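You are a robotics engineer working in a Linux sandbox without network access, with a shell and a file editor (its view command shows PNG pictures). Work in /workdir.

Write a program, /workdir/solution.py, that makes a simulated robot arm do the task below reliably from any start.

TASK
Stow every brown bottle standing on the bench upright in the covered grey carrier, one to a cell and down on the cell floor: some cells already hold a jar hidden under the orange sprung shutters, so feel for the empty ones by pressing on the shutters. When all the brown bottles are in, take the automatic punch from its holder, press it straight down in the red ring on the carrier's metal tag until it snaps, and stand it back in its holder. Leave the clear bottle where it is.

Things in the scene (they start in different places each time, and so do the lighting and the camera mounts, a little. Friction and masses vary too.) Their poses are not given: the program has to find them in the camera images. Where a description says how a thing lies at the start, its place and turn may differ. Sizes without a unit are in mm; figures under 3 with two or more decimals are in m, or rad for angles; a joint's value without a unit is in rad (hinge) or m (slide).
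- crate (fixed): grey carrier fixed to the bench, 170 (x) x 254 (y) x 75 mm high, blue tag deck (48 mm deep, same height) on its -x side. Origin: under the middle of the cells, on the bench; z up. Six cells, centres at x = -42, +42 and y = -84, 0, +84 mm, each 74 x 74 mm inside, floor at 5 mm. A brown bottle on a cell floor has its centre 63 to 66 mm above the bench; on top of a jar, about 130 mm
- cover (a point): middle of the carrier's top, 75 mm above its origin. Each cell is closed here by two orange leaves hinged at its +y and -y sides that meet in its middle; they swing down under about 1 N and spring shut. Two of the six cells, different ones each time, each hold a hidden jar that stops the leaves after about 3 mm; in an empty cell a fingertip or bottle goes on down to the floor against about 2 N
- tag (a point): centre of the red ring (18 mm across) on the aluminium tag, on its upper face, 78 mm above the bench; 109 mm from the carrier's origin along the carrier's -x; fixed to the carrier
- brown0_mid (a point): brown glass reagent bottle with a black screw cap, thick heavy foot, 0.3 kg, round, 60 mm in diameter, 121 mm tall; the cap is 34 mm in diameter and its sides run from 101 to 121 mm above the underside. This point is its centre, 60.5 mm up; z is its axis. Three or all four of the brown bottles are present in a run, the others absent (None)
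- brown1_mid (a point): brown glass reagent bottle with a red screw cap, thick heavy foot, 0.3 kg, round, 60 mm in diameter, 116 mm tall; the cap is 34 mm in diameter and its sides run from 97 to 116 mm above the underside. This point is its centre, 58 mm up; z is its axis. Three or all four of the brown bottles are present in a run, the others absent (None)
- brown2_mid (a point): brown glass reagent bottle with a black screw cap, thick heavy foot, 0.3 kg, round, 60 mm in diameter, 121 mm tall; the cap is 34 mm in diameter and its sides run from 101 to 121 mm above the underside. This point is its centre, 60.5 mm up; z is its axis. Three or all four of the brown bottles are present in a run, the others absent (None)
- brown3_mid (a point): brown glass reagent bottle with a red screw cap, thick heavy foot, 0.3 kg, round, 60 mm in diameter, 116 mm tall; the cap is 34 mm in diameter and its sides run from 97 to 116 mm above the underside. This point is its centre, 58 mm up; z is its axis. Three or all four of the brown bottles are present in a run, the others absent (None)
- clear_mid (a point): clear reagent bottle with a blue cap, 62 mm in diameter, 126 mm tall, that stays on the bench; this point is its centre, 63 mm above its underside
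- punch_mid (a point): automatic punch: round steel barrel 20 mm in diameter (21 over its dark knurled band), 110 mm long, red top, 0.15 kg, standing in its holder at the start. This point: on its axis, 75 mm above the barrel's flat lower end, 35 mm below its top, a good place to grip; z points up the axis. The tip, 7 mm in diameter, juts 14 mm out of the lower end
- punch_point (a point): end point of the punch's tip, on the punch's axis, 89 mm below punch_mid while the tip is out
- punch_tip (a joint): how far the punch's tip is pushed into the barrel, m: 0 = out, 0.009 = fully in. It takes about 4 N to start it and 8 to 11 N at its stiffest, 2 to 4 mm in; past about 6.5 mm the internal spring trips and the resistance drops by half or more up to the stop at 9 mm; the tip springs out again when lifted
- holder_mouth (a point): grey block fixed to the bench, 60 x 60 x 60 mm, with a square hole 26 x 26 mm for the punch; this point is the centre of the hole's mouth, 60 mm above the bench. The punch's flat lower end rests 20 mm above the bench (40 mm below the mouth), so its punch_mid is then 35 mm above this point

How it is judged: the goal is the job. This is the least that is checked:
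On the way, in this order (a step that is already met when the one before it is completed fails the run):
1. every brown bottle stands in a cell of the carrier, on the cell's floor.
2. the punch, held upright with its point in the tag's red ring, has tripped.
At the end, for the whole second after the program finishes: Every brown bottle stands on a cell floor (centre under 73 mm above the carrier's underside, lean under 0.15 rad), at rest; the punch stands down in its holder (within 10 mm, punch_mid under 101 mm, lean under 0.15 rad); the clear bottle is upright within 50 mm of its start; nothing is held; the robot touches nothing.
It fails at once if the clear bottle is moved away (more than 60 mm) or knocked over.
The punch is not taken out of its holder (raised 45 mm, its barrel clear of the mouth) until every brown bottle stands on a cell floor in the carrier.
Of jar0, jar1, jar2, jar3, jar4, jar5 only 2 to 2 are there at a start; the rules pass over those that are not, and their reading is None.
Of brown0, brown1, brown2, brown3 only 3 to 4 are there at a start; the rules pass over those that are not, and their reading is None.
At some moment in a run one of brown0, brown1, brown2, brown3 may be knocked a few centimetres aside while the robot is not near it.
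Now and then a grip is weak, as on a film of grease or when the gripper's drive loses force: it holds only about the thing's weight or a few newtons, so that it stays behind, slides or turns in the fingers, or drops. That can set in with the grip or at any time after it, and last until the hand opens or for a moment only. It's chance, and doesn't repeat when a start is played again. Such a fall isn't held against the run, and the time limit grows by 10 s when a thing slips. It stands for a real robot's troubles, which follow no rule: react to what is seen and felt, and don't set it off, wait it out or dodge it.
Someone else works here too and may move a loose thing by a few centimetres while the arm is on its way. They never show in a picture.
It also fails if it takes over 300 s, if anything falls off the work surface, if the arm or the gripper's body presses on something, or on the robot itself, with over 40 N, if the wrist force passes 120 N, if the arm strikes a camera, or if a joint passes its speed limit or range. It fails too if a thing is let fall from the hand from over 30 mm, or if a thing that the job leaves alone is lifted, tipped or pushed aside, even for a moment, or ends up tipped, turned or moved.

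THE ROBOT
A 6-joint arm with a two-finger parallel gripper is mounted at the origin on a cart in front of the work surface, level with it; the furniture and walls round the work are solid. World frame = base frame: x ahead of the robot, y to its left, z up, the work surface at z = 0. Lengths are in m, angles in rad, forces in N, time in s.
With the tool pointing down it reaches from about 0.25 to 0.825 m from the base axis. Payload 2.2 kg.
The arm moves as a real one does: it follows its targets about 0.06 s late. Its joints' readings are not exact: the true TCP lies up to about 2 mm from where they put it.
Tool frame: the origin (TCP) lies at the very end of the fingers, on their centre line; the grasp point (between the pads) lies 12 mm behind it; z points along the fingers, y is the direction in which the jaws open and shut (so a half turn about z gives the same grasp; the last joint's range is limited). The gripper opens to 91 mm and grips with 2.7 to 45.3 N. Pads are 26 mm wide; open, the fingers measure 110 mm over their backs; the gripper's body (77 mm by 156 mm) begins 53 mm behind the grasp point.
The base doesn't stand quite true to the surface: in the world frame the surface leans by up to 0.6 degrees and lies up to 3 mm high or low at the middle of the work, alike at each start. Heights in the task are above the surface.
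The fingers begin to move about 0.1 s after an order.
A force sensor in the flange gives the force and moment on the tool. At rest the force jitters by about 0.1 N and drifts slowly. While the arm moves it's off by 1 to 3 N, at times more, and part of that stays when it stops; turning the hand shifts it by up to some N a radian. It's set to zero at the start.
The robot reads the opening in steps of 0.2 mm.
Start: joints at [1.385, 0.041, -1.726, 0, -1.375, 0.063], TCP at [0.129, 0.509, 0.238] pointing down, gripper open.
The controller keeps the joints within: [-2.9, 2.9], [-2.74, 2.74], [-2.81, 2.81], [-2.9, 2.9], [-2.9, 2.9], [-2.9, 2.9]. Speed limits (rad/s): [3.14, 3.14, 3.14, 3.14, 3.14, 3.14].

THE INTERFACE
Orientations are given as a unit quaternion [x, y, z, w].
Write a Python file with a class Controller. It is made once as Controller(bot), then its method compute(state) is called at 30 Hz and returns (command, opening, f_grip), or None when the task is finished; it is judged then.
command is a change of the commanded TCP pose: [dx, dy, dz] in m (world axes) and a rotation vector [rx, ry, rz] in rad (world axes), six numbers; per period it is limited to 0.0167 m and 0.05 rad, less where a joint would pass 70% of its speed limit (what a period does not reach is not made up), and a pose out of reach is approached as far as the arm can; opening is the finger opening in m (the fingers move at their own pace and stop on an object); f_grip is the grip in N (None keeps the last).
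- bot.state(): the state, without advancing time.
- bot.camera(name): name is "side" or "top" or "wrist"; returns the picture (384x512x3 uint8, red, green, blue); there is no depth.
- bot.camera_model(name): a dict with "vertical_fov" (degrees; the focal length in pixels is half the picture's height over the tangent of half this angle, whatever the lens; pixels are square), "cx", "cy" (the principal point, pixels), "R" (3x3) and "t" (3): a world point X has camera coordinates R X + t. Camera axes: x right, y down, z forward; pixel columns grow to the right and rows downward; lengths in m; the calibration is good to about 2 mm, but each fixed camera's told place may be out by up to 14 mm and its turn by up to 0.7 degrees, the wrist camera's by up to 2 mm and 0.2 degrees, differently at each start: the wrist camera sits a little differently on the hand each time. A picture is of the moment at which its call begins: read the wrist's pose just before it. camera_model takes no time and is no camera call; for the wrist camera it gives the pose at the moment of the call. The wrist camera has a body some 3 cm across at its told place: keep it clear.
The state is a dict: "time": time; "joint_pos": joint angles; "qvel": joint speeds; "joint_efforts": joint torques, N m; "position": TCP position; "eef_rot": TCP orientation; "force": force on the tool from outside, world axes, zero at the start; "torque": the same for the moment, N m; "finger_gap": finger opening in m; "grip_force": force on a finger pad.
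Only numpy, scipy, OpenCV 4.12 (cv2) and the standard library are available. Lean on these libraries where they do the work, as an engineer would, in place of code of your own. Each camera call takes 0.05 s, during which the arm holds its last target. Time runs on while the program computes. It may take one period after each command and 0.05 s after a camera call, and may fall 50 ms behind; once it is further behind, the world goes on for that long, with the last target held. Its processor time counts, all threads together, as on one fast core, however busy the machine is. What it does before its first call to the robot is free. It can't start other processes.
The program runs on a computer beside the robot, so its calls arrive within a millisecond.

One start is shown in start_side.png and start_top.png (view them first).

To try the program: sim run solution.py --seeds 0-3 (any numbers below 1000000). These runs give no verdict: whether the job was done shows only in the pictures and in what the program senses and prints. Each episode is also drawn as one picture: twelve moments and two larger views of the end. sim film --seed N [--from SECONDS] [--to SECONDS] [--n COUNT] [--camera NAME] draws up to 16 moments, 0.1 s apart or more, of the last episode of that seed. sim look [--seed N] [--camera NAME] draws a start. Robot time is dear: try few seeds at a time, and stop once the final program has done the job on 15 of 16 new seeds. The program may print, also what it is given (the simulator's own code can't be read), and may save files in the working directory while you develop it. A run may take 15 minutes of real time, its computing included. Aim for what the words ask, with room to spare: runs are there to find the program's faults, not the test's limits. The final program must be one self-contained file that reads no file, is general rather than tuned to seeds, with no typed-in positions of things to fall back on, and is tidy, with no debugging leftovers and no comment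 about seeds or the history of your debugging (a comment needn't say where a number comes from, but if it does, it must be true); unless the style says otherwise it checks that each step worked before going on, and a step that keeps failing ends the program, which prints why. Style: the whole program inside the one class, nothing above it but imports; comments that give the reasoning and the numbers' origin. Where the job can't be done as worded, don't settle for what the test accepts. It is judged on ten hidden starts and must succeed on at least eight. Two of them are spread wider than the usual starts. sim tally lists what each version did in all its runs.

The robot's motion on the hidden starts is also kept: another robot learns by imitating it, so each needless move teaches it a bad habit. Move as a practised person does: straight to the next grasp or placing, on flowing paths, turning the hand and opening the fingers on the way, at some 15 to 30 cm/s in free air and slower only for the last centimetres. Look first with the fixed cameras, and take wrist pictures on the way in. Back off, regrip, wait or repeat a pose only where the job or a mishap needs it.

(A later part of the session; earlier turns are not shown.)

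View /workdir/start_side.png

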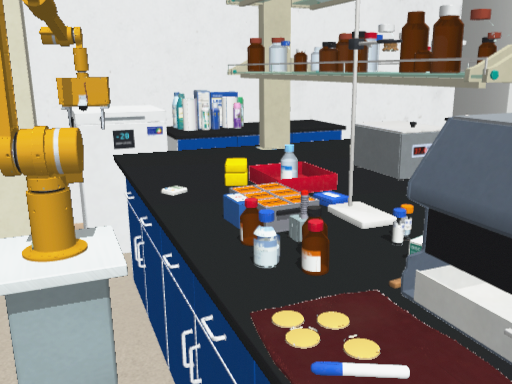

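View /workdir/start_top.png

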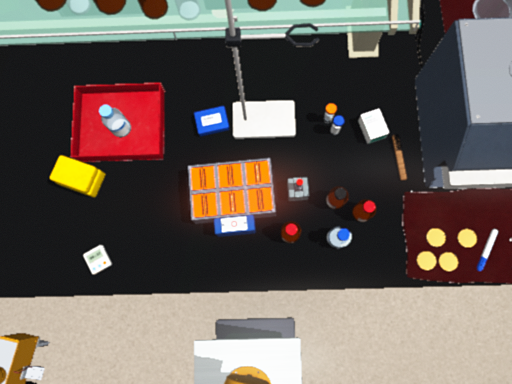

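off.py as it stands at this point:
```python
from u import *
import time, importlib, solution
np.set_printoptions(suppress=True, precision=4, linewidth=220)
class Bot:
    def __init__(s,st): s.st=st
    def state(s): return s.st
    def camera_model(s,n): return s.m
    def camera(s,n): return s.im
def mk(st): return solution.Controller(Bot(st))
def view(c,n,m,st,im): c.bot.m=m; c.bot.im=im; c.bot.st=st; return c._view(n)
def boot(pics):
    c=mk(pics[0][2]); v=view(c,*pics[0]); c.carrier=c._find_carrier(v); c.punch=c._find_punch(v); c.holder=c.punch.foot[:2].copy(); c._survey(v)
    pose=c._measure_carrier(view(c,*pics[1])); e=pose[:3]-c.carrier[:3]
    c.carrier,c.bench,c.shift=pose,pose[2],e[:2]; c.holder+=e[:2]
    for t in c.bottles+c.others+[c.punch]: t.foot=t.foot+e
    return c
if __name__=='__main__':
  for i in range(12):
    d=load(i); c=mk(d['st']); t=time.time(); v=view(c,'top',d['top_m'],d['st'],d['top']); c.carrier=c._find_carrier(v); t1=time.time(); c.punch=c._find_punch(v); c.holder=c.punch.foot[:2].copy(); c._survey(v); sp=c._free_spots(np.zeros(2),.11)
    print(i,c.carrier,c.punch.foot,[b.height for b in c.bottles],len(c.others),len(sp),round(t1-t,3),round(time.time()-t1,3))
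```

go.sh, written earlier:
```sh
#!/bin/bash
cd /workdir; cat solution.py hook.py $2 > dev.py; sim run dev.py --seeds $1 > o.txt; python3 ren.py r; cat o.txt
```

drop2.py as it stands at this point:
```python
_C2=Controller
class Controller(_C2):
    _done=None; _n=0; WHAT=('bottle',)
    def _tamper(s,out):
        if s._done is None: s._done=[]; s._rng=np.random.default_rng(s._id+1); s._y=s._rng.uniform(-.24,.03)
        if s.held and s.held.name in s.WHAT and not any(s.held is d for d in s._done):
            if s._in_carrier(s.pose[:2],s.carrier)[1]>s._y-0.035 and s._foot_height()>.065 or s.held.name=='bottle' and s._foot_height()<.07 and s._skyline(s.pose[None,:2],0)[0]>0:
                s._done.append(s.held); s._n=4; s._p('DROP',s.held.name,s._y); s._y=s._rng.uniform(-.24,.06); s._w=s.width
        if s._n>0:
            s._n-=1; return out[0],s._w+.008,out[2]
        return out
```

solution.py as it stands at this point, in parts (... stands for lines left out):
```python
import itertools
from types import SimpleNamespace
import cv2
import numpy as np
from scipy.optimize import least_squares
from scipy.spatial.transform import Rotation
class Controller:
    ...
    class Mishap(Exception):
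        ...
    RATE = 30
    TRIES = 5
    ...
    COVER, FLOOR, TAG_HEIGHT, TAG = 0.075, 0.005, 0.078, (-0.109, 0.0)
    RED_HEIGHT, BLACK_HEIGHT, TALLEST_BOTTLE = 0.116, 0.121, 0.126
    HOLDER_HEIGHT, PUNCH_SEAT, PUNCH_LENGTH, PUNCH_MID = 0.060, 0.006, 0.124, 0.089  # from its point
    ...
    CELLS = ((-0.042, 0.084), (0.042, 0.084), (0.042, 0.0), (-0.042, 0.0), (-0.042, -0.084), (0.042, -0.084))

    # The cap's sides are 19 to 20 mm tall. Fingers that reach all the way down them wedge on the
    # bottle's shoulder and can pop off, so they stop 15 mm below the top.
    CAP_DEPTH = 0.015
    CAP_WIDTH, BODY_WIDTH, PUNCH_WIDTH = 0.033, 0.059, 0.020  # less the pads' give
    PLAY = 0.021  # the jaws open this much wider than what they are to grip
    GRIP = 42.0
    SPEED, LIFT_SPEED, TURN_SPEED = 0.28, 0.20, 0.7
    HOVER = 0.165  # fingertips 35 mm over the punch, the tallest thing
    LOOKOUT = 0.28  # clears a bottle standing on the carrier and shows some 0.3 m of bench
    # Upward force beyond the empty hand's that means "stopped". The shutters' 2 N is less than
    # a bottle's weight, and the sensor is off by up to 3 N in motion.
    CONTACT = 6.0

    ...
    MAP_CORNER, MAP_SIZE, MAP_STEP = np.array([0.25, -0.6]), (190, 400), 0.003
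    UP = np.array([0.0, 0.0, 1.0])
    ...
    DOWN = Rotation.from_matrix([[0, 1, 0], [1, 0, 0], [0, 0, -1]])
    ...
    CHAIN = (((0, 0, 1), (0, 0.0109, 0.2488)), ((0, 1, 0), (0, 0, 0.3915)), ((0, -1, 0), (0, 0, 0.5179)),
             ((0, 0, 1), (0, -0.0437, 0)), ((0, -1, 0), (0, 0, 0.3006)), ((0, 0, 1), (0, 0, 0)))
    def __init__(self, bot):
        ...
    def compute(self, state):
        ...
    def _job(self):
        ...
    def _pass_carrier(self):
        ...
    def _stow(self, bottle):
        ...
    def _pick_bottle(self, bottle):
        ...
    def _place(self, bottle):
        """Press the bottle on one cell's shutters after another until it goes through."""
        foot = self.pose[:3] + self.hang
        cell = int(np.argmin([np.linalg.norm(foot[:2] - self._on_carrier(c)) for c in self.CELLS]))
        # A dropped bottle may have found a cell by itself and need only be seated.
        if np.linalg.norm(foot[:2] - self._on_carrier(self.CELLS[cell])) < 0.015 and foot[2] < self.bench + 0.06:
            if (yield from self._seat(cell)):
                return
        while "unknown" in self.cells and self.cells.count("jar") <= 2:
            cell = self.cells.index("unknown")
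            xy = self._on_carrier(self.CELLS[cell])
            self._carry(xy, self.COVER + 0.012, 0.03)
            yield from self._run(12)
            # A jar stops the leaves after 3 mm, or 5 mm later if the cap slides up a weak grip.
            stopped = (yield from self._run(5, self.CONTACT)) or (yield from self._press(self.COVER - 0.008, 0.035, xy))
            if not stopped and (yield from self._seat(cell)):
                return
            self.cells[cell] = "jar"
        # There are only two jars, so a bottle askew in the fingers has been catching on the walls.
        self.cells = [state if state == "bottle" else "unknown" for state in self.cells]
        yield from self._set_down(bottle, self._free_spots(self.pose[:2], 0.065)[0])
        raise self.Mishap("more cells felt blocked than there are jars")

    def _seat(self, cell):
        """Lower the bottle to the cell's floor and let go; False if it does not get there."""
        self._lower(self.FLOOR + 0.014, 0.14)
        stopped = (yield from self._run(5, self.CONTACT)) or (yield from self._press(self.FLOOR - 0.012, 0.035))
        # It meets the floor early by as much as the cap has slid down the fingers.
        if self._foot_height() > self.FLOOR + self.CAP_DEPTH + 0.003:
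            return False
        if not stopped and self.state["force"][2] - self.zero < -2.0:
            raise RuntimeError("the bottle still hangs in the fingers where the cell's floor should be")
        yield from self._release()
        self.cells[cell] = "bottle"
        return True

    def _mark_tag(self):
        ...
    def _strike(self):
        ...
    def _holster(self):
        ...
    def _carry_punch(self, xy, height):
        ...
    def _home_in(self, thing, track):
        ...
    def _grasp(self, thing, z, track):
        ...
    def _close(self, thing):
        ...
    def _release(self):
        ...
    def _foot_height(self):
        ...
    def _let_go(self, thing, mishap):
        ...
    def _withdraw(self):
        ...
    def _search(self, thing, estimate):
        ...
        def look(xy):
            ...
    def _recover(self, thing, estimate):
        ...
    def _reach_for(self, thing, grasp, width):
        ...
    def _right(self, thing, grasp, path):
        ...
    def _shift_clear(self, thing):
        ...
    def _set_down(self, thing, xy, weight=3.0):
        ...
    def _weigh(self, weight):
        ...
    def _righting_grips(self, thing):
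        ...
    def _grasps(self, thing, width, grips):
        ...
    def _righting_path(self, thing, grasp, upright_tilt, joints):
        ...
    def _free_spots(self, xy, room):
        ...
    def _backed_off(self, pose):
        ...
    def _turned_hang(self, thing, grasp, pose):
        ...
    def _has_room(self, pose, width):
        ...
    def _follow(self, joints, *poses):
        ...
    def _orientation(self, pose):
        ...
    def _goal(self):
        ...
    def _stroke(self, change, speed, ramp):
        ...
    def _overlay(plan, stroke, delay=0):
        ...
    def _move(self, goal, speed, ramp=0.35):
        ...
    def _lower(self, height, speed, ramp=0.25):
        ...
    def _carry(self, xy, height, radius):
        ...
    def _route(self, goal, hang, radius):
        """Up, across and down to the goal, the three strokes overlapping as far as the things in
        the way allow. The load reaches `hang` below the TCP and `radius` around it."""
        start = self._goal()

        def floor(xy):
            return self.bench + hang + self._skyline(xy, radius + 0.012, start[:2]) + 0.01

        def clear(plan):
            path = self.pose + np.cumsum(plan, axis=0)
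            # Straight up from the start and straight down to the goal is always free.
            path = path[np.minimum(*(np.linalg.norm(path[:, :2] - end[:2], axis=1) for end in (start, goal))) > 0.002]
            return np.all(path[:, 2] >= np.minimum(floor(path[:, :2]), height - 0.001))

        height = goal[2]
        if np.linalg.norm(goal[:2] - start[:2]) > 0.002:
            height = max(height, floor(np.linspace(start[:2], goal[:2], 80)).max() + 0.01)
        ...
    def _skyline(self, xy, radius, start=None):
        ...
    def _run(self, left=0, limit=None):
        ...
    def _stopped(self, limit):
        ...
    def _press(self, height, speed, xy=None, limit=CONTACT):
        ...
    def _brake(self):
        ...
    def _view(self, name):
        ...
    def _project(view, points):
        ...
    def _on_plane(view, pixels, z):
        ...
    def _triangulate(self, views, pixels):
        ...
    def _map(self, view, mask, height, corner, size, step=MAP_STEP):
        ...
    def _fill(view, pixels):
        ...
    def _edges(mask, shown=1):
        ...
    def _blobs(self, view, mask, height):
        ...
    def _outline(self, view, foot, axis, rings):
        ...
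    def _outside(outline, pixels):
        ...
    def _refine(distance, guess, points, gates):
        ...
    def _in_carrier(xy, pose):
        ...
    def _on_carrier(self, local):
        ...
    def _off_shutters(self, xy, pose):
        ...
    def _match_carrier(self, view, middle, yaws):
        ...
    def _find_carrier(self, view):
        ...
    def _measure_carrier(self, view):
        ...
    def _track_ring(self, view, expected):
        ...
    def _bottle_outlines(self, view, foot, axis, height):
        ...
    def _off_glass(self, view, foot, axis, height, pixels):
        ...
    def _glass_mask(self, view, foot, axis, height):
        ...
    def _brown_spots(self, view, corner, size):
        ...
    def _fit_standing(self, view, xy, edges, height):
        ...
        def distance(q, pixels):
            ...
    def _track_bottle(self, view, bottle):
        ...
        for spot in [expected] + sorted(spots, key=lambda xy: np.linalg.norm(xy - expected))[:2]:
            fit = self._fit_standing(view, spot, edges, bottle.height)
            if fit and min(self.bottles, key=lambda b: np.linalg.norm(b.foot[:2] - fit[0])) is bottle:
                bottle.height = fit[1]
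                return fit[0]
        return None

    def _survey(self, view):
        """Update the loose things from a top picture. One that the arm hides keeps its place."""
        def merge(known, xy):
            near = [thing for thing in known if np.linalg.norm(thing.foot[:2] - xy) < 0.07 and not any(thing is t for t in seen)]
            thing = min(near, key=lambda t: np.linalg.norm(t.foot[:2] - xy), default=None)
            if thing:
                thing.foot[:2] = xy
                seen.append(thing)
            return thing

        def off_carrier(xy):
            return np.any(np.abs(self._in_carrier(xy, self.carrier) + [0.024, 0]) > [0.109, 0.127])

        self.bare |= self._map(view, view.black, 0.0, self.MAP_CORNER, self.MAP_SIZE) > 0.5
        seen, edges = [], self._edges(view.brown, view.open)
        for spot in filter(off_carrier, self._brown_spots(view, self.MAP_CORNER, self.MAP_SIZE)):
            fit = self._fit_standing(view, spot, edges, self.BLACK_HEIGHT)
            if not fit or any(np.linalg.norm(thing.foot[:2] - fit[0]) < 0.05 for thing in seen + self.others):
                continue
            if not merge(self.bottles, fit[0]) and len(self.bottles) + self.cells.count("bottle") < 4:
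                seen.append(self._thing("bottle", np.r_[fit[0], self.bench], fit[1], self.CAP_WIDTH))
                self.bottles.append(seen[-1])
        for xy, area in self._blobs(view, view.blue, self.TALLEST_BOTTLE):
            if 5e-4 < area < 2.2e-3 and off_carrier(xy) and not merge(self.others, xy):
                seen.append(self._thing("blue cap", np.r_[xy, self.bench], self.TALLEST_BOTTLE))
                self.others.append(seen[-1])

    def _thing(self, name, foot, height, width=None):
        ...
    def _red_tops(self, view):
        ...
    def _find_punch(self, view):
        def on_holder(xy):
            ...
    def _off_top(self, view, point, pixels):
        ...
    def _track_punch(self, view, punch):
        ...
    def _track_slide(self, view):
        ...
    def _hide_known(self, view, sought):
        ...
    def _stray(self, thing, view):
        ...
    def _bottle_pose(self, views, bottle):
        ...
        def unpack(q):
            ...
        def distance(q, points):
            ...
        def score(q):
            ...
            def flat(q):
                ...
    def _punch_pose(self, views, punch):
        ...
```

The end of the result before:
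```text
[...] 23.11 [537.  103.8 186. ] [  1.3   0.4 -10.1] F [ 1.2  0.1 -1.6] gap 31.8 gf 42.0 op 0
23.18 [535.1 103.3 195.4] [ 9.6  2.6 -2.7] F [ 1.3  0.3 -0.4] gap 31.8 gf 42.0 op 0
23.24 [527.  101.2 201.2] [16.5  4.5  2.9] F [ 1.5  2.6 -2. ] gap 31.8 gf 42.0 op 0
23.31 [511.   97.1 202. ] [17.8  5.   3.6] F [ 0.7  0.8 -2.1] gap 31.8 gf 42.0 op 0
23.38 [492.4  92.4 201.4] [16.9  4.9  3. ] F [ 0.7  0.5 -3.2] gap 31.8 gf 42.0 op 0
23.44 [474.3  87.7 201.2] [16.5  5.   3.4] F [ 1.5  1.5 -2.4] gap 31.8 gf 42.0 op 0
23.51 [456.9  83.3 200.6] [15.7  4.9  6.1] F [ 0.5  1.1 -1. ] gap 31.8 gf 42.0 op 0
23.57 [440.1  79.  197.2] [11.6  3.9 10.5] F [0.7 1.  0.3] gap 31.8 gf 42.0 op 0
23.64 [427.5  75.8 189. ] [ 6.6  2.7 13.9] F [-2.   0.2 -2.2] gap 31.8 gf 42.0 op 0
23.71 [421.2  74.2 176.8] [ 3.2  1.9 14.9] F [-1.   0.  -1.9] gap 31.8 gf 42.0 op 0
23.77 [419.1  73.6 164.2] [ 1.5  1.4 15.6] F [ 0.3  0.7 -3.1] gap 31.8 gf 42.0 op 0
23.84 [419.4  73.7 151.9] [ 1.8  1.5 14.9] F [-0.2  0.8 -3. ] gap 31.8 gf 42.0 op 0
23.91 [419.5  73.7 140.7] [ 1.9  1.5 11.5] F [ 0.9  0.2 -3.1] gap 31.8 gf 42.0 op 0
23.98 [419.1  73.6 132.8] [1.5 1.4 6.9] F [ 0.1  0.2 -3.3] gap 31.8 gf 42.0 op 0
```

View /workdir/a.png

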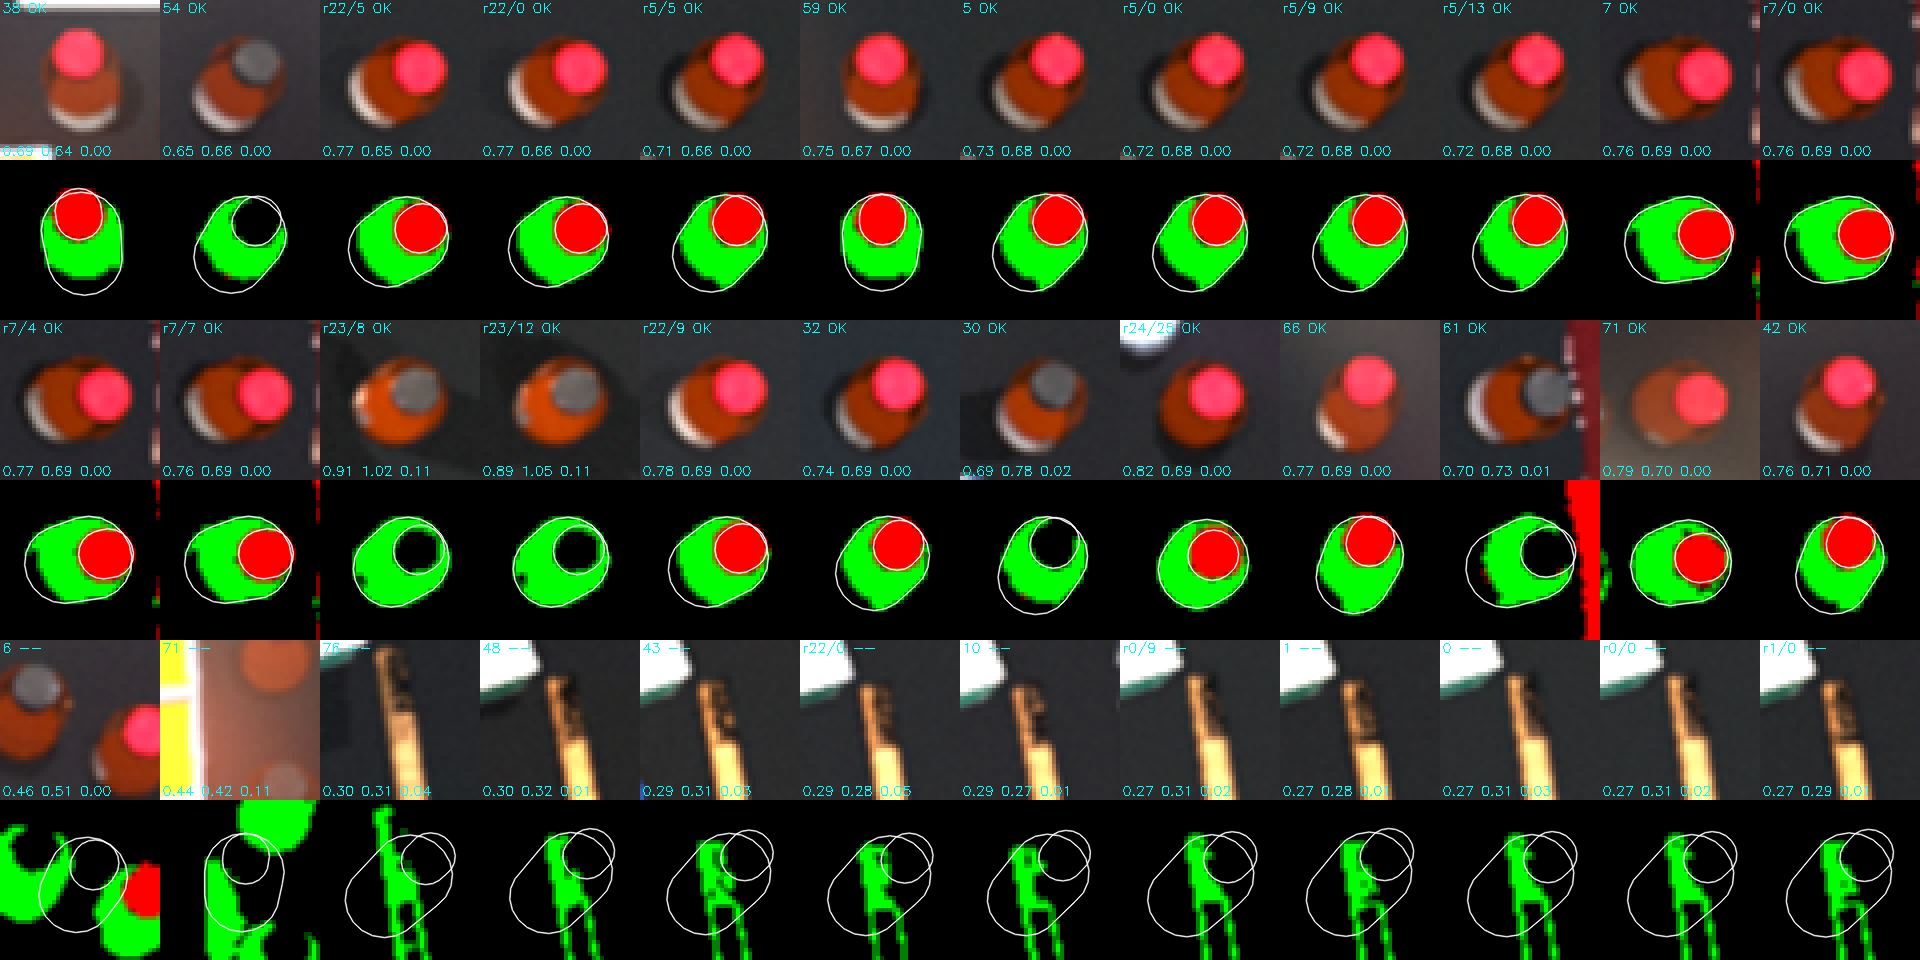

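```bash
cd /workdir && python3 - <<'E'
from off import *
log,pics=pickle.load(open('d/r21.pkl','rb'))
for l in [l for l in log if 17.3<l['time']<19.4]: print('%.2f'%l['time'],(l['position']*1000).round(1),'F',l['force'].round(1),'T',l['torque'].round(2),'gap %.1f gf %.1f'%(l['finger_gap']*1000,l['grip_force']))
print([(k,round(p[2]['time'],1)) for k,p in enumerate(pics)])
E
sim film --seed 21 --from 17.6 --to 21.6 --n 16 --camera wrist
```

```text
17.32 [ 666.8 -157.7  143.6] F [ 0.4 -0.6 -0.5] T [-0.01  0.03  0.02] gap 54.0 gf 0.0
17.36 [ 666.2 -157.4  138.1] F [-0.1  0.8 -0.7] T [-0.01  0.02  0.01] gap 54.0 gf 0.0
17.39 [ 665.8 -157.1  132.9] F [-0.3 -0.6 -0.4] T [-0.02  0.02 -0.  ] gap 54.0 gf 0.0
17.43 [ 665.4 -156.9  127.9] F [-0.4  0.3 -0.4] T [-0.01  0.01  0.  ] gap 54.0 gf 0.0
17.46 [ 665.2 -156.7  123.1] F [ 0.7  0.4 -0.2] T [-0.03  0.02  0.  ] gap 54.0 gf 0.0
17.49 [ 665.  -156.5  118.5] F [ 1.7  0.5 -0.2] T [-0.02  0.02  0.01] gap 54.0 gf 0.0
17.52 [ 664.9 -156.3  114.2] F [0.4 0.3 0.1] T [-0.02  0.01 -0.  ] gap 54.0 gf 0.0
17.56 [ 664.8 -156.1  110.2] F [ 1.2 -0.1  0.1] T [-0.03  0.02 -0.  ] gap 54.0 gf 0.0
17.59 [ 664.6 -156.   106.6] F [0.3 0.2 0.2] T [-0.03  0.02 -0.  ] gap 54.0 gf 0.0
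17.62 [ 664.4 -155.8  103.8] F [0.8 0.4 0.1] T [-0.02  0.04  0.01] gap 54.0 gf 0.0
17.66 [ 664.3 -155.7  101.8] F [ 0.4  0.6 -0. ] T [-0.04  0.03 -0.  ] gap 54.0 gf 0.0
17.69 [ 664.2 -155.7  100.7] F [1.  0.7 0. ] T [-0.04  0.04  0.  ] gap 54.0 gf 0.0
17.73 [ 664.3 -155.6  100.3] F [0.7 1.  0.2] T [-0.04  0.04  0.01] gap 52.8 gf 0.0
17.76 [ 664.4 -155.6  100.4] F [0.8 0.7 1. ] T [-0.04  0.03  0.  ] gap 50.2 gf 0.0
17.79 [ 664.5 -155.6  100.4] F [0.6 0.5 0.3] T [-0.02  0.02  0.01] gap 47.1 gf 0.0
17.82 [ 664.5 -155.5  100.4] F [0.6 0.7 0.6] T [-0.03  0.01 -0.  ] gap 43.7 gf 0.0
17.86 [ 664.5 -155.5  100.4] F [0.5 0.8 0.4] T [-0.03  0.03  0.  ] gap 40.2 gf 0.0
17.89 [ 664.5 -155.5  100.4] F [0.4 0.9 0.3] T [-0.03  0.03  0.  ] gap 36.6 gf 0.0
17.93 [ 664.4 -155.5  100.4] F [-1.4  0.8  1.6] T [0.04 0.3  0.01] gap 33.0 gf 6.7
17.96 [ 664.5 -155.5  100.4] F [ 0.1  0.7 -0.3] T [-0.01  0.01 -0.01] gap 32.0 gf 42.0
18.04 [ 664.5 -155.5  100.4] F [0.2 0.6 0.1] T [-0.01  0.04  0.  ] gap 32.0 gf 42.0
18.07 [ 664.5 -155.5  100.4] F [0.3 0.8 0.1] T [-0.01  0.04 -0.  ] gap 32.0 gf 42.0
18.11 [ 664.5 -155.5  100.4] F [-0.1  0.6  0.5] T [-0.02  0.12  0.02] gap 32.0 gf 42.0
18.14 [ 664.5 -155.5  100.4] F [0.1 0.3 0.3] T [-0.02  0.13  0.02] gap 32.0 gf 42.0
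18.18 [ 664.5 -155.5  100.4] F [0.2 0.4 0.2] T [-0.03  0.12  0.01] gap 32.0 gf 42.0
18.21 [ 664.3 -155.5  100.6] F [ 1.   0.7 -3. ] T [-0.05  0.01  0.02] gap 32.0 gf 42.0
18.24 [ 663.2 -155.2  101.6] F [ 0.8  0.  -2.9] T [-0.04 -0.11  0.02] gap 31.8 gf 42.0
18.27 [ 661.5 -154.9  103.6] F [ 0.5  0.8 -4.9] T [-0.   -0.07  0.01] gap 31.8 gf 42.0
18.31 [ 660.2 -154.7  107.3] F [-0.6  0.8 -5.4] T [0.01 0.1  0.  ] gap 31.8 gf 42.0
18.34 [ 659.7 -154.6  112.8] F [-1.3  0.1 -4.7] T [0.03 0.18 0.02] gap 31.8 gf 42.0
18.38 [ 660.1 -154.5  119.7] F [ 0.3  0.3 -4.4] T [-0.02  0.08  0.01] gap 31.8 gf 42.0
18.41 [ 661.  -154.2  127.3] F [-0.5  0.3 -3.2] T [-0.06 -0.02  0.01] gap 31.8 gf 42.0
18.44 [ 661.7 -153.1  134.9] F [ 0.4  0.2 -3.5] T [-0.09 -0.09  0.  ] gap 31.8 gf 42.0
18.48 [ 662.1 -150.9  142.3] F [ 1.  -0.6 -2.5] T [-0.11 -0.06  0.02] gap 31.8 gf 42.0
18.51 [ 662.1 -147.5  149.3] F [ 0.1 -0.8 -1.7] T [-0.12 -0.06  0.  ] gap 31.8 gf 42.0
18.54 [ 661.8 -142.5  156. ] F [ 1.7 -1.  -2.8] T [-0.14 -0.03  0.02] gap 31.8 gf 42.0
18.57 [ 661.3 -136.2  162.7] F [-0.2 -1.7 -2.7] T [-0.35  0.01 -0.01] gap 31.8 gf 42.0
18.61 [ 660.8 -128.5  169.3] F [-1.2 -0.4 -1.9] T [-0.22  0.02  0.01] gap 31.8 gf 42.0
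18.64 [ 660.4 -119.9  175.7] F [-1.2  0.6 -1.7] T [0.01 0.07 0.01] gap 31.8 gf 42.0
18.68 [ 660.3 -110.7  182. ] F [-1.5  0.3 -1. ] T [0.07 0.05 0.02] gap 31.8 gf 42.0
18.71 [ 660.4 -101.3  187.8] F [-0.2  0.4 -2.1] T [-0.01  0.04  0.  ] gap 31.8 gf 42.0
18.74 [660.7 -91.8 192.9] F [ 0.5  1.6 -2.8] T [-0.02  0.06  0.02] gap 31.8 gf 42.0
18.77 [661.3 -82.5 197.3] F [ 0.5 -0.4 -2.9] T [0.05 0.05 0.01] gap 31.8 gf 42.0
18.81 [661.8 -73.2 200.7] F [ 1.4 -0.7 -1.6] T [ 0.02 -0.04  0.01] gap 31.8 gf 42.0
18.84 [661.8 -63.9 202.7] F [ 1.1 -0.2 -2. ] T [-0.   -0.04  0.01] gap 31.8 gf 42.0
18.88 [661.3 -54.6 203.5] F [ 0.6  0.3 -2.6] T [-0.01 -0.02  0.01] gap 31.8 gf 42.0
18.91 [660.3 -45.4 203.5] F [ 0.5  0.  -3.1] T [0.02 0.01 0.02] gap 31.8 gf 42.0
18.94 [659.2 -36.1 203.1] F [ 0.6  0.3 -3.4] T [0.01 0.03 0.01] gap 31.8 gf 42.0
18.98 [658.  -27.  202.6] F [ 0.2 -0.7 -3.3] T [0.04 0.02 0.01] gap 31.8 gf 42.0
19.01 [656.9 -17.8 202.3] F [ 1.5  0.  -2.7] T [0.04 0.03 0.03] gap 31.8 gf 42.0
19.04 [655.9  -8.7 202. ] F [ 1.2 -0.1 -2.4] T [0.03 0.04 0.02] gap 31.8 gf 42.0
19.07 [655.    0.5 201.9] F [ 0.7 -0.5 -2.5] T [0.03 0.02 0.02] gap 31.8 gf 42.0
19.11 [654.2   9.6 201.9] F [ 0.4 -0.7 -2.6] T [0.01 0.02 0.01] gap 31.8 gf 42.0
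19.14 [653.4  18.7 201.9] F [ 0.2  0.  -3.2] T [0.02 0.02 0.  ] gap 31.8 gf 42.0
19.18 [652.6  27.9 201.9] F [ 0.6  0.2 -2.8] T [0.01 0.04 0.03] gap 31.8 gf 42.0
19.21 [651.9  37.  201.9] F [ 1.4  0.7 -2.5] T [0.   0.02 0.  ] gap 31.8 gf 42.0
19.24 [651.2  46.1 202. ] F [ 1.3  0.9 -2.5] T [0.03 0.02 0.03] gap 31.8 gf 42.0
19.27 [650.5  55.2 202. ] F [ 1.9  1.2 -3.5] T [ 0.03 -0.02  0.01] gap 31.8 gf 42.0
19.31 [649.6  64.4 202. ] F [-0.2 -0.7 -2.1] T [0.01 0.02 0.04] gap 31.8 gf 42.0
19.34 [648.7  73.4 202. ] F [-0.3 -0.2 -1.6] T [ 0.02  0.   -0.  ] gap 31.8 gf 42.0
19.38 [647.6  82.5 202. ] F [ 0.6 -0.3 -2.2] T [-0.01  0.03  0.04] gap 31.8 gf 42.0
[(0, 0.0), (1, 2.1), (2, 3.0), (3, 3.2), (4, 4.4), (5, 8.0), (6, 9.8), (7, 10.1), (8, 11.1), (9, 14.9), (10, 16.6), (11, 16.9), (12, 18.0), (13, 26.7), (14, 26.9), (15, 28.0), (16, 31.4), (17, 33.5), (18, 33.8), (19, 34.8), (20, 41.5), (21, 42.4), (22, 42.6), (23, 43.9), (24, 45.3), (25, 47.0), (26, 48.2), (27, 50.0)]
picture: /workdir/pics/part_3_21.png
```

View /workdir/pics/part_3_21.png

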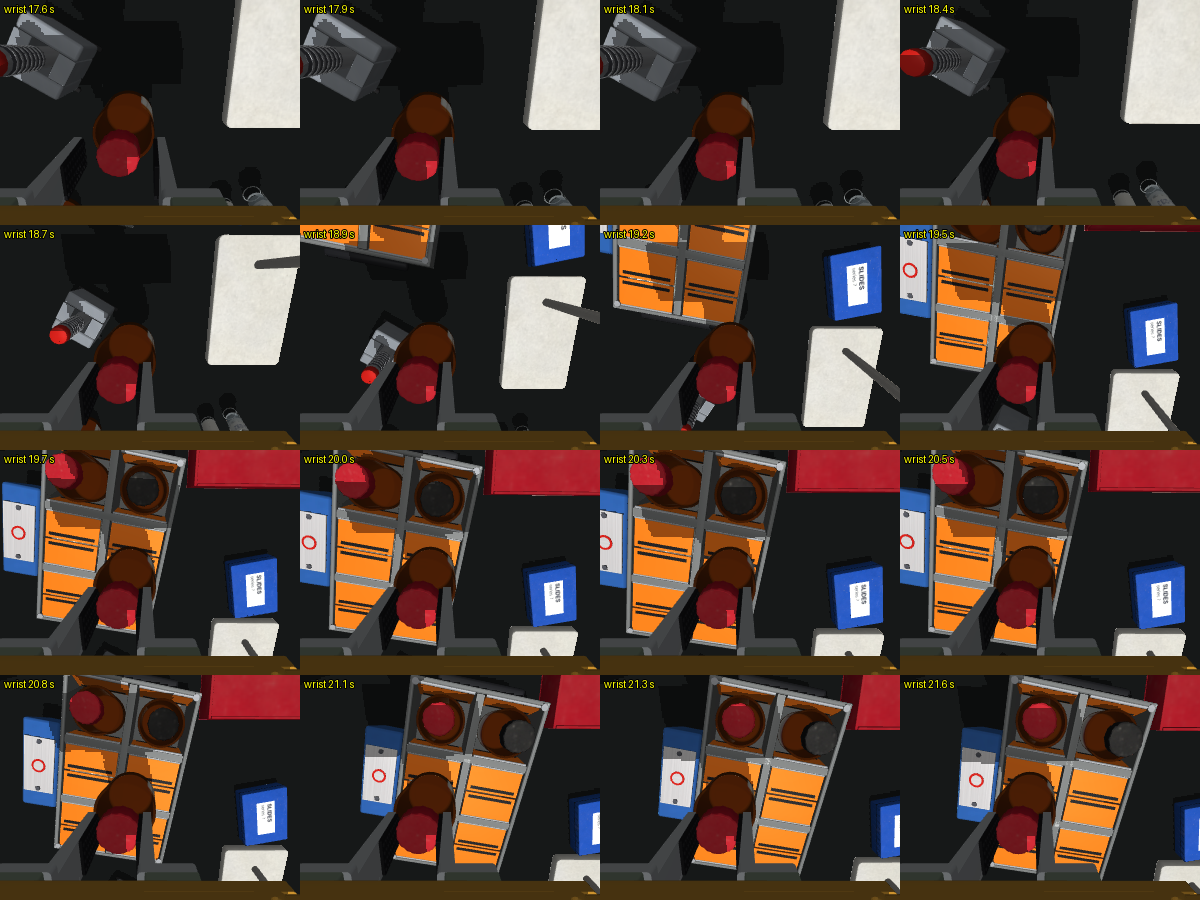

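```bash
cd /workdir && python3 - <<'E'
from off import *
log,pics=pickle.load(open('d/r21.pkl','rb')); c=boot(pics)
print(c.holder,c.bench,c.carrier,[b.foot for b in c.bottles],[b.foot for b in c.others])
print(pics[23][2]['position'])
for l in [l for l in log if 18.4<l['time']<18.9]: print('%.2f'%l['time'],(l['position']*1000).round(1),(l['cmd']*1000).round(1),np.linalg.norm(l['position'][:2]-pics[23][2]['position'][:2]),l['torque'])
# torque peaks in the first second of other carries
import glob
for f in sorted(glob.glob('d/r*.pkl')):
    log,pics=pickle.load(open(f,'rb')); o=[]
    for i in range(1,len(log)-40):
        if log[i]['grip_force']>20>=log[i-1]['grip_force'] and .03<log[i]['finger_gap']<.036:
            o.append(round(max(abs(l['torque'][0]-log[i]['torque'][0]) for l in log[i+6:i+35]),2))
    print(f,o)
E
sim film --seed 21 --from 18.3 --to 18.8 --n 6 --camera side
```

```text
[ 0.5864 -0.0906] -0.00046990093789746877 [ 0.5996  0.1797 -0.0005 -0.1862] [array([ 0.5621, -0.3208, -0.0005]), array([ 0.6632, -0.1619, -0.0005]), array([ 0.6894, -0.0136, -0.0005]), array([ 0.4576, -0.1279, -0.0005])] [array([ 0.3448, -0.6739, -0.0005]), array([ 0.4796, -0.3852, -0.0005]), array([ 0.7862, -0.3017, -0.0005])]
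[ 0.5889 -0.0844  0.0822]
18.41 [ 661.  -154.2  127.3] [ 664.4 -152.5  142.9] 0.1003113674255012 [-0.0593 -0.0187  0.0098]
18.44 [ 661.7 -153.1  134.9] [ 664.2 -149.4  149.4] 0.1000972485673948 [-0.0935 -0.0868  0.003 ]
18.48 [ 662.1 -150.9  142.3] [ 663.9 -144.8  156. ] 0.09892864390670034 [-0.1054 -0.0575  0.0224]
18.51 [ 662.1 -147.5  149.3] [ 663.4 -138.9  162.5] 0.09663457063990229 [-0.1175 -0.0613  0.0042]
18.54 [ 661.8 -142.5  156. ] [ 662.9 -131.7  169. ] 0.09325815967854661 [-0.1401 -0.0267  0.023 ]
18.57 [ 661.3 -136.2  162.7] [ 662.3 -123.6  175.2] 0.08901768994963447 [-0.3499  0.0058 -0.0058]
18.61 [ 660.8 -128.5  169.3] [ 661.7 -114.9  181. ] 0.08435818725002409 [-0.2152  0.0207  0.0067]
18.64 [ 660.4 -119.9  175.7] [ 661.  -105.8  186.1] 0.07982322504036414 [0.0076 0.074  0.0116]
18.68 [ 660.3 -110.7  182. ] [660.3 -96.7 190.4] 0.07605236142431836 [0.0674 0.0487 0.0191]
18.71 [ 660.4 -101.3  187.8] [659.6 -87.6 193.7] 0.07342885499838962 [-0.0135  0.0426  0.0042]
18.74 [660.7 -91.8 192.9] [659.  -78.5 195.9] 0.07217681898400677 [-0.0203  0.0646  0.0154]
18.77 [661.3 -82.5 197.3] [658.3 -69.4 197.3] 0.0723747625070642 [0.0547 0.0479 0.0054]
18.81 [661.8 -73.2 200.7] [657.6 -60.3 198. ] 0.073739808738521 [ 0.021  -0.0419  0.0144]
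18.84 [661.8 -63.9 202.7] [657.  -51.2 198.3] 0.075726840639415 [-0.0046 -0.0411  0.0132]
18.88 [661.3 -54.6 203.5] [656.3 -42.  198.4] 0.07823874299790944 [-0.0119 -0.0247  0.0082]
d/r0.pkl [np.float64(0.17), np.float64(0.24), np.float64(0.22), np.float64(0.21)]
d/r1.pkl [np.float64(0.18), np.float64(0.18), np.float64(0.18), np.float64(0.3)]
d/r2.pkl [np.float64(0.21), np.float64(0.23), np.float64(0.18), np.float64(0.23)]
d/r20.pkl [np.float64(0.18), np.float64(0.19), np.float64(0.2)]
d/r21.pkl [np.float64(0.14), np.float64(0.23), np.float64(0.34), np.float64(0.08), np.float64(0.12)]
d/r22.pkl [np.float64(0.23), np.float64(0.2), np.float64(0.3), np.float64(0.18)]
d/r23.pkl [np.float64(0.04), np.float64(0.26), np.float64(0.2), np.float64(0.19)]
d/r24.pkl [np.float64(0.13), np.float64(0.17), np.float64(0.21), np.float64(0.2)]
d/r25.pkl [np.float64(0.2), np.float64(0.24), np.float64(0.22)]
d/r3.pkl [np.float64(0.25), np.float64(0.2), np.float64(0.2), np.float64(0.63), np.float64(0.21), np.float64(0.21), np.float64(0.16), np.float64(0.26), np.float64(0.4), np.float64(0.21)]
d/r4.pkl [np.float64(0.32), np.float64(0.21), np.float64(0.26)]
d/r5.pkl [np.float64(0.17), np.float64(0.25), np.float64(0.23), np.float64(0.2)]
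d/r6.pkl [np.float64(0.24)]
d/r7.pkl [np.float64(0.27), np.float64(0.27), np.float64(0.24)]
d/r8.pkl [np.float64(0.19), np.float64(0.24), np.float64(0.16)]
d/r9.pkl [np.float64(0.28), np.float64(0.2), np.float64(0.24), np.float64(0.1), np.float64(0.22)]
picture: /workdir/pics/part_4_21.png
```

```bash
cd /workdir && python3 - <<'E'
s=open('solution.py').read()
def rep(a,b):
    global s
    assert s.count(a)==1,a
    s=s.replace(a,b)
rep('''        while "unknown" in self.cells and self.cells.count("jar") <= 2:
            cell = self.cells.index("unknown")
''','''        for _ in self.CELLS:
            if "unknown" not in self.cells or self.cells.count("jar") > 2:
                break
            cell = self.cells.index("unknown")
''')
rep('''            self.cells[cell] = "jar"
        # There are only two jars, so a bottle askew in the fingers has been catching on the walls.
''','''            # A bottle that has swung in a weak grip lands on a wall once its foot is off by the
            # cell's 7 mm of play, which takes 0.065 rad.
            swing = self._track_swing(self._view("wrist"), bottle)
            if abs(swing) > 0.04:
                yield from self._straighten(swing)
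            else:
                self.cells[cell] = "jar"
        # There are only two jars, so the bottle has been catching on the walls.
''')
rep('''    def _seat(self, cell):
''','''    def _straighten(self, swing):
        """Lift the bottle off the carrier and tilt the hand until it hangs plumb again."""
        print(f"{self.state['time']:.1f} s, bottle: it has swung {swing:.2f} rad in the fingers")
        self._lower(self.COVER + 0.025, self.LIFT_SPEED)
        yield from self._run(6)
        before = self._goal()
        self._move(before - [0, 0, 0, 0, swing], self.SPEED)
        self.hang += self._pivot(self._goal()) - self._pivot(before)

    def _pivot(self, pose):
        """From the TCP to the middle of the pads' hold on a cap."""
        return self._orientation(pose).apply([0, 0, -self.CAP_DEPTH / 2])

    def _seat(self, cell):
''')
rep('''    def _survey(self, view):
''','''    def _track_swing(self, view, bottle):
        """The angle by which the held bottle has turned about the jaw axis; 0 if it does not show."""
        jaw, pivot = self.rotation.apply([0, 1, 0]), view.tcp + self._pivot(self.pose)

        def distance(q, pixels):  # swing and slide
            turn = cv2.Rodrigues(q[0] * jaw)[0]
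            foot = pivot + turn @ (view.tcp + self.hang - pivot - q[1] * self.UP)
            return self._off_glass(view, foot, turn[:, 2], bottle.height, pixels)

        edges = self._edges(view.brown, view.open)
        guess = max(([swing, 0.0] for swing in np.arange(-0.4, 0.41, 0.025)),
                    key=lambda q: np.sum(np.abs(distance(q, edges)) < 2.5))
        (swing, _), inliers = self._refine(distance, np.array(guess), edges, (6.0, 3.0))
        return swing if inliers > 100 else 0.0

    def _survey(self, view):
''')
rep("SPEED, LIFT_SPEED, TURN_SPEED = 0.28, 0.20, 0.7","SPEED, LIFT_SPEED, TURN_SPEED = 0.26, 0.18, 0.7")
rep('''        def clear(plan):
''','''        def clear(plan):
            if np.linalg.norm(plan[:, :3], axis=1).max() * self.RATE > np.hypot(self.SPEED, self.LIFT_SPEED):
                return False  # overlapping strokes would add up to a rush
''')
open('solution.py','w').write(s)
h=open('hook.py').read()
h=h.replace("    def _tamper(","    def _track_swing(s,v,b):\n        r=super()._track_swing(v,b); s._p('  swing',len(s._pics)-1,round(r,3)); return r\n    def _tamper(",1)
open('hook.py','w').write(h)
E
cat drop2.py; ./go.sh 56,58,61,69
```

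```text
_C2=Controller
class Controller(_C2):
    _done=None; _n=0; WHAT=('bottle',)
    def _tamper(s,out):
        if s._done is None: s._done=[]; s._rng=np.random.default_rng(s._id+1); s._y=s._rng.uniform(-.24,.03)
        if s.held and s.held.name in s.WHAT and not any(s.held is d for d in s._done):
            if s._in_carrier(s.pose[:2],s.carrier)[1]>s._y-0.035 and s._foot_height()>.065 or s.held.name=='bottle' and s._foot_height()<.07 and s._skyline(s.pose[None,:2],0)[0]>0:
                s._done.append(s.held); s._n=4; s._p('DROP',s.held.name,s._y); s._y=s._rng.uniform(-.24,.06); s._w=s.width
        if s._n>0:
            s._n-=1; return out[0],s._w+.008,out[2]
        return out
seed 56: ran (47.34 s, 0.09 s of it while the program computed)
  peaks (forces smoothed over 0.04 s; joint_speed as a share of its limit): {'wrist_N': 17.52, 'joint_speed': 0.24}
  printed:
    3.7   track 2  [0.1 3.8]
    3.9   track 3  [0.  3.6]
    8.7   stop at 4.3 (to -7.0) [   2.2   -0.5 -106. ] err 
    10.9   track 6  [0.4 3.3]
    11.2   track 7  [0.5 3.3]
    15.6   stop at 72.2 (to 67.0) [   2.9    0.5 -105.9] err [ 0.2 -0.3]
    15.6   swing 9 0.0
    18.0   stop at 4.2 (to -7.0) [   2.9    0.5 -105.9] err 
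    20.2   track 11  [1.3 5.6]
    20.5   track 12  [2.3 5.6]
    24.3   stop at 72.1 (to 67.0) [   0.9   -0.7 -100.9] err [ 0.1 -0.5]
    24.3   swing 14 -0.144
    24.3 s, bottle: it has swung -0.14 rad in the fingers
    25.4   stop at 73.7 (to 67.0) [   0.9   -1.7 -101. ] err [ 0.1 -0.2]
    25.4   swing 15 0.0
    26.9   stop at 69.5 (to 67.0) [   0.9   -1.7 -101. ] err [ 0.1 -0.2]
    26.9   swing 16 0.139
    26.9 s, bottle: it has swung 0.14 rad in the fingers
    29.1   stop at 4.3 (to -7.0) [   0.9   -0.7 -100.9] err 
    31.3   track 18  [2.1 5. ]
    31.5   track 19  [2.7 5.1]
    36.5   stop at 3.9 (to -7.0) [   0.5   -1.2 -100.9] err 
    37.9   punch 22 None
    38.1   punch 23 [3.1 1.8]
    39.4   punch 24 [ 1.5 -0.2]
    40.6   ring [0.9 0.6] hang [  1.9  -0.1 -76.7]
    42.3   stop at 67.8 (to 63.0) [  1.9  -0.1 -76.7] err [ 0.4 -0.7]
    45.0   stop at 5.9 (to 2.0) [  1.9  -0.1 -76.7] err 
    Done: 4 bottles stowed, tag marked, punch back in its holder
    id 14731 ['bottle', 'jar', 'bottle', 'jar', 'bottle', 'bottle']
seed 58: ran (37.48 s, 0.06 s of it while the program computed)
  peaks (forces smoothed over 0.04 s; joint_speed as a share of its limit): {'wrist_N': 17.04, 'joint_speed': 0.26}; upsets: ['brown0 was moved 17 mm at 2.8 s']
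  printed:
    3.3   track 2  [-15.1 -12.8]
    7.2   stop at 75.7 (to 67.0) [   1.6   -0.4 -105.8] err [0.2 0.6]
    7.2   swing 5 0.009
    9.6   stop at 7.6 (to -7.0) [   1.6   -0.4 -105.8] err 
    11.8   track 7  [-5.5  2.7]
    12.1   track 8  [-5.   2.9]
    16.0   stop at 72.4 (to 67.0) [   0.1   -0.5 -101. ] err [1.2 0.8]
    16.0   swing 10 0.013
    18.4   stop at 4.2 (to -7.0) [   0.1   -0.5 -101. ] err 
    20.7   track 12  [-5.4  1.2]
    20.9   track 13  [-4.8  1.2]
    25.7   stop at 4.2 (to -7.0) [  -0.6   -0.9 -105.9] err 
    27.1   punch 16 [-2.4 -0.8]
    27.4   punch 17 [-2.  -0.6]
    28.6   punch 18 [-0.2 -0.2]
    30.3   ring [0.6 0.7] hang [  0.2  -0.9 -76.7]
    32.0   stop at 67.6 (to 63.0) [  0.2  -0.9 -76.7] err [0.1 0.1]
    35.2   stop at 5.9 (to 2.0) [  0.2  -0.9 -76.7] err 
    Done: 3 bottles stowed, tag marked, punch back in its holder
    id 40839 ['jar', 'bottle', 'jar', 'bottle', 'bottle', 'unknown']
seed 61: ran (48.26 s, 0.11 s of it while the program computed)
  peaks (forces smoothed over 0.04 s; joint_speed as a share of its limit): {'wrist_N': 20.09, 'joint_speed': 0.24}; upsets: ['brown0 was moved 24 mm at 3.8 s']
  printed:
    3.6   track 2  [4.2 2.4]
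    3.9   track 3  [4.4 2.7]
    8.8   stop at 4.4 (to -7.0) [  -0.1   -0.4 -101. ] err 
    11.4   track 6  [4.1 2.1]
    11.7   track 7  [5.  2.3]
    16.9   stop at 4.1 (to -7.0) [  -0.2    0.1 -106.2] err 
    19.7   track 10  [4.  0.5]
    20.0   track 11  [4.3 0.7]
    24.2   stop at 71.8 (to 67.0) [   0.8    0.1 -101.1] err [2.1 0.3]
    24.2   swing 13 0.0
    26.6   stop at 4.0 (to -7.0) [   0.8    0.1 -101.1] err 
    29.8   track 15  [7.2 0.8]
    30.0   track 16  [8.1 2. ]
    34.8   stop at 71.1 (to 67.0) [   0.5   -1.2 -106.2] err [-0.2 -0.3]
    34.8   swing 18 0.0
    37.3   stop at 3.2 (to -7.0) [   0.5   -1.2 -106.2] err 
    38.4   punch 20 [3.8 1.8]
    38.7   punch 21 [4.3 2. ]
    39.9   punch 22 [-0.3 -0.3]
    41.3   ring [0.4 1.1] hang [  0.1  -0.2 -76.7]
    43.0   stop at 68.0 (to 63.0) [  0.1  -0.2 -76.7] err [ 0.7 -0.2]
    45.9   stop at 5.9 (to 2.0) [  0.1  -0.2 -76.7] err 
    Done: 4 bottles stowed, tag marked, punch back in its holder
    id 89396 ['bottle', 'bottle', 'jar', 'bottle', 'jar', 'bottle']
seed 69: ran (99.09 s, 0.11 s of it while the program computed)
  peaks (forces smoothed over 0.04 s; joint_speed as a share of its limit): {'wrist_N': 22.04, 'joint_speed': 0.29}; upsets: ['brown0 was moved 24 mm at 3.6 s']
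  printed:
    9.1   stop at 4.2 (to -7.0) [   0.6   -0.3 -100.9] err 
    17.6   stop at 3.9 (to -7.0) [   1.     0.1 -106. ] err 
    21.2   track 11  [2.  2.9]
    26.0   stop at 71.5 (to 67.0) [   0.    -1.1 -100.9] err [ 0.6 -0.6]
    26.0   swing 13 0.41
    26.0 s, bottle: it has swung 0.41 rad in the fingers
    27.5   stop at 72.0 (to 67.0) [   0.     1.9 -101.5] err [-0.5  0.4]
    27.5   swing 14 -0.379
    27.5 s, bottle: it has swung -0.38 rad in the fingers
    29.1   stop at 71.4 (to 67.0) [   0.    -0.9 -100.9] err [ 0.3 -0.9]
    29.1   swing 15 -0.036
    30.5   stop at 71.6 (to 67.0) [   0.    -0.9 -100.9] err [-0.6  0.6]
    30.5   swing 16 0.343
    30.5 s, bottle: it has swung 0.34 rad in the fingers
    31.9   stop at 72.4 (to 67.0) [   0.     1.6 -101.4] err [-0.2 -0.6]
    31.9   swing 17 -0.328
    31.9 s, bottle: it has swung -0.33 rad in the fingers
    33.4   stop at 71.6 (to 67.0) [   0.    -0.8 -100.9] err [-0.1 -0.5]
    33.4   swing 18 0.313
    33.4 s, bottle: it has swung 0.31 rad in the fingers
    35.8   stop at 0.2 (to -12.0) [   0.     1.5 -101.4] err 
    37.7 s, bottle: more cells felt blocked than there are jars
    38.2   track 19  [  0.1 -40.2]
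    41.9   stop at 72.7 (to 67.0) [   0.4    0.4 -100.8] err [ 1.4 -0.4]
    41.9   swing 22 0.411
    41.9 s, bottle: it has swung 0.41 rad in the fingers
    43.5   stop at 73.7 (to 67.0) [   0.4    3.4 -101.5] err [-0.5  0.4]
    43.5   swing 23 -0.385
    43.5 s, bottle: it has swung -0.38 rad in the fingers
    45.0   stop at 72.8 (to 67.0) [   0.4    0.6 -100.8] err [ 0.3 -0.8]
    45.0   swing 24 -0.028
    46.4   stop at 73.0 (to 67.0) [   0.4    0.6 -100.8] err [-0.6  0.6]
    46.4   swing 25 0.329
    46.4 s, bottle: it has swung 0.33 rad in the fingers
    47.8   stop at 74.1 (to 67.0) [   0.4    3.1 -101.3] err [-0.  -0.3]
    47.8   swing 26 -0.217
    47.8 s, bottle: it has swung -0.22 rad in the fingers
    49.1   stop at 73.7 (to 67.0) [   0.4    1.5 -100.9] err [ 0.1 -0.6]
    49.1   swing 27 -0.123
    49.1 s, bottle: it has swung -0.12 rad in the fingers
    51.5   stop at -0.0 (to -12.0) [   0.4    0.6 -100.8] err 
    52.8 s, bottle: more cells felt blocked than there are jars
    57.0   stop at 72.9 (to 67.0) [   0.4   -0.2 -100.7] err [0.8 0.2]
    57.0   swing 31 0.403
    57.0 s, bottle: it has swung 0.40 rad in the fingers
    58.5   stop at 73.6 (to 67.0) [   0.4    2.8 -101.3] err [-0.2 -0.5]
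    58.5   swing 32 -0.363
    58.5 s, bottle: it has swung -0.36 rad in the fingers
    60.0   stop at 72.9 (to 67.0) [   0.4    0.1 -100.7] err [ 0.3 -0.8]
    60.0   swing 33 -0.037
    61.3   stop at 73.1 (to 67.0) [   0.4    0.1 -100.7] err [-0.6  0.6]
    61.3   swing 34 0.338
    61.3 s, bottle: it has swung 0.34 rad in the fingers
    62.8   stop at 73.8 (to 67.0) [   0.4    2.6 -101.2] err [-0.1 -0.2]
    62.8   swing 35 -0.324
    62.8 s, bottle: it has swung -0.32 rad in the fingers
    64.2   stop at 73.1 (to 67.0) [   0.4    0.2 -100.7] err [-0.1 -0.4]
    64.2   swing 36 0.347
    64.2 s, bottle: it has swung 0.35 rad in the fingers
    66.6   stop at 1.3 (to -12.0) [   0.4    2.7 -101.3] err 
    68.5 s, bottle: more cells felt blocked than there are jars
    69.0   track 37  [ -0.7 -45.8]
    72.7   stop at 72.9 (to 67.0) [   0.4    0.5 -100.8] err [ 1.2 -0.6]
    72.7   swing 40 -0.018
    74.1   stop at 72.8 (to 67.0) [   0.4    0.5 -100.8] err [-0.4  0.9]
    74.1   swing 41 0.321
    74.1 s, bottle: it has swung 0.32 rad in the fingers
    75.5   stop at 74.1 (to 67.0) [   0.4    2.8 -101.2] err [-0.3  0.1]
    75.5   swing 42 -0.214
    75.5 s, bottle: it has swung -0.21 rad in the fingers
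    76.8   stop at 73.6 (to 67.0) [   0.4    1.3 -100.9] err [ 0.1 -0.6]
    76.8   swing 43 -0.084
    76.8 s, bottle: it has swung -0.08 rad in the fingers
    77.9   stop at 72.9 (to 67.0) [   0.4    0.6 -100.8] err [-0.  -0.1]
    77.9   swing 44 0.327
    77.9 s, bottle: it has swung 0.33 rad in the fingers
    79.3   stop at 74.1 (to 67.0) [   0.4    3.  -101.3] err [0.3 0.5]
    79.3   swing 45 -0.3
    79.3 s, bottle: it has swung -0.30 rad in the fingers
    81.7   stop at 0.7 (to -12.0) [   0.4    0.8 -100.8] err 
    83.1 s, bottle: more cells felt blocked than there are jars
    83.6   track 46  [ 0.3 -3.7]
    83.9   track 47  [ 0.5 -3.8]
    87.2   stop at 72.9 (to 67.0) [   0.4    0.1 -100.7] err [0.9 0.2]
    87.2   swing 49 -0.028
    88.6   stop at 72.8 (to 67.0) [   0.4    0.1 -100.7] err [-0.4  1. ]
    88.6   swing 50 0.325
    88.6 s, bottle: it has swung 0.32 rad in the fingers
    90.0   stop at 74.0 (to 67.0) [   0.4    2.5 -101.1] err [-0.3  0.1]
    90.0   swing 51 -0.217
    90.0 s, bottle: it has swung -0.22 rad in the fingers
    91.2   stop at 73.5 (to 67.0) [   0.4    0.9 -100.7] err [ 0.  -0.6]
    91.2   swing 52 -0.085
    91.2 s, bottle: it has swung -0.09 rad in the fingers
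    92.4   stop at 72.9 (to 67.0) [   0.4    0.2 -100.7] err [-0.  -0.2]
    92.4   swing 53 0.334
    92.4 s, bottle: it has swung 0.33 rad in the fingers
    93.8   stop at 73.9 (to 67.0) [   0.4    2.7 -101.1] err [0.3 0.5]
    93.8   swing 54 -0.321
    93.8 s, bottle: it has swung -0.32 rad in the fingers
    96.2   stop at 0.3 (to -12.0) [   0.4    0.3 -100.7] err 
    97.6 s, bottle: more cells felt blocked than there are jars
    Stopped: a bottle is still not stowed after 5 tries
    id 87186 ['bottle', 'bottle', 'unknown', 'unknown', 'unknown', 'unknown']
seed 56 drawn, picture: /workdir/pics/film_119_56.png
seed 58 drawn, picture: /workdir/pics/film_119_58.png
seed 61 drawn, picture: /workdir/pics/film_119_61.png
seed 69 drawn, picture: /workdir/pics/film_119_69.png
4 run
```

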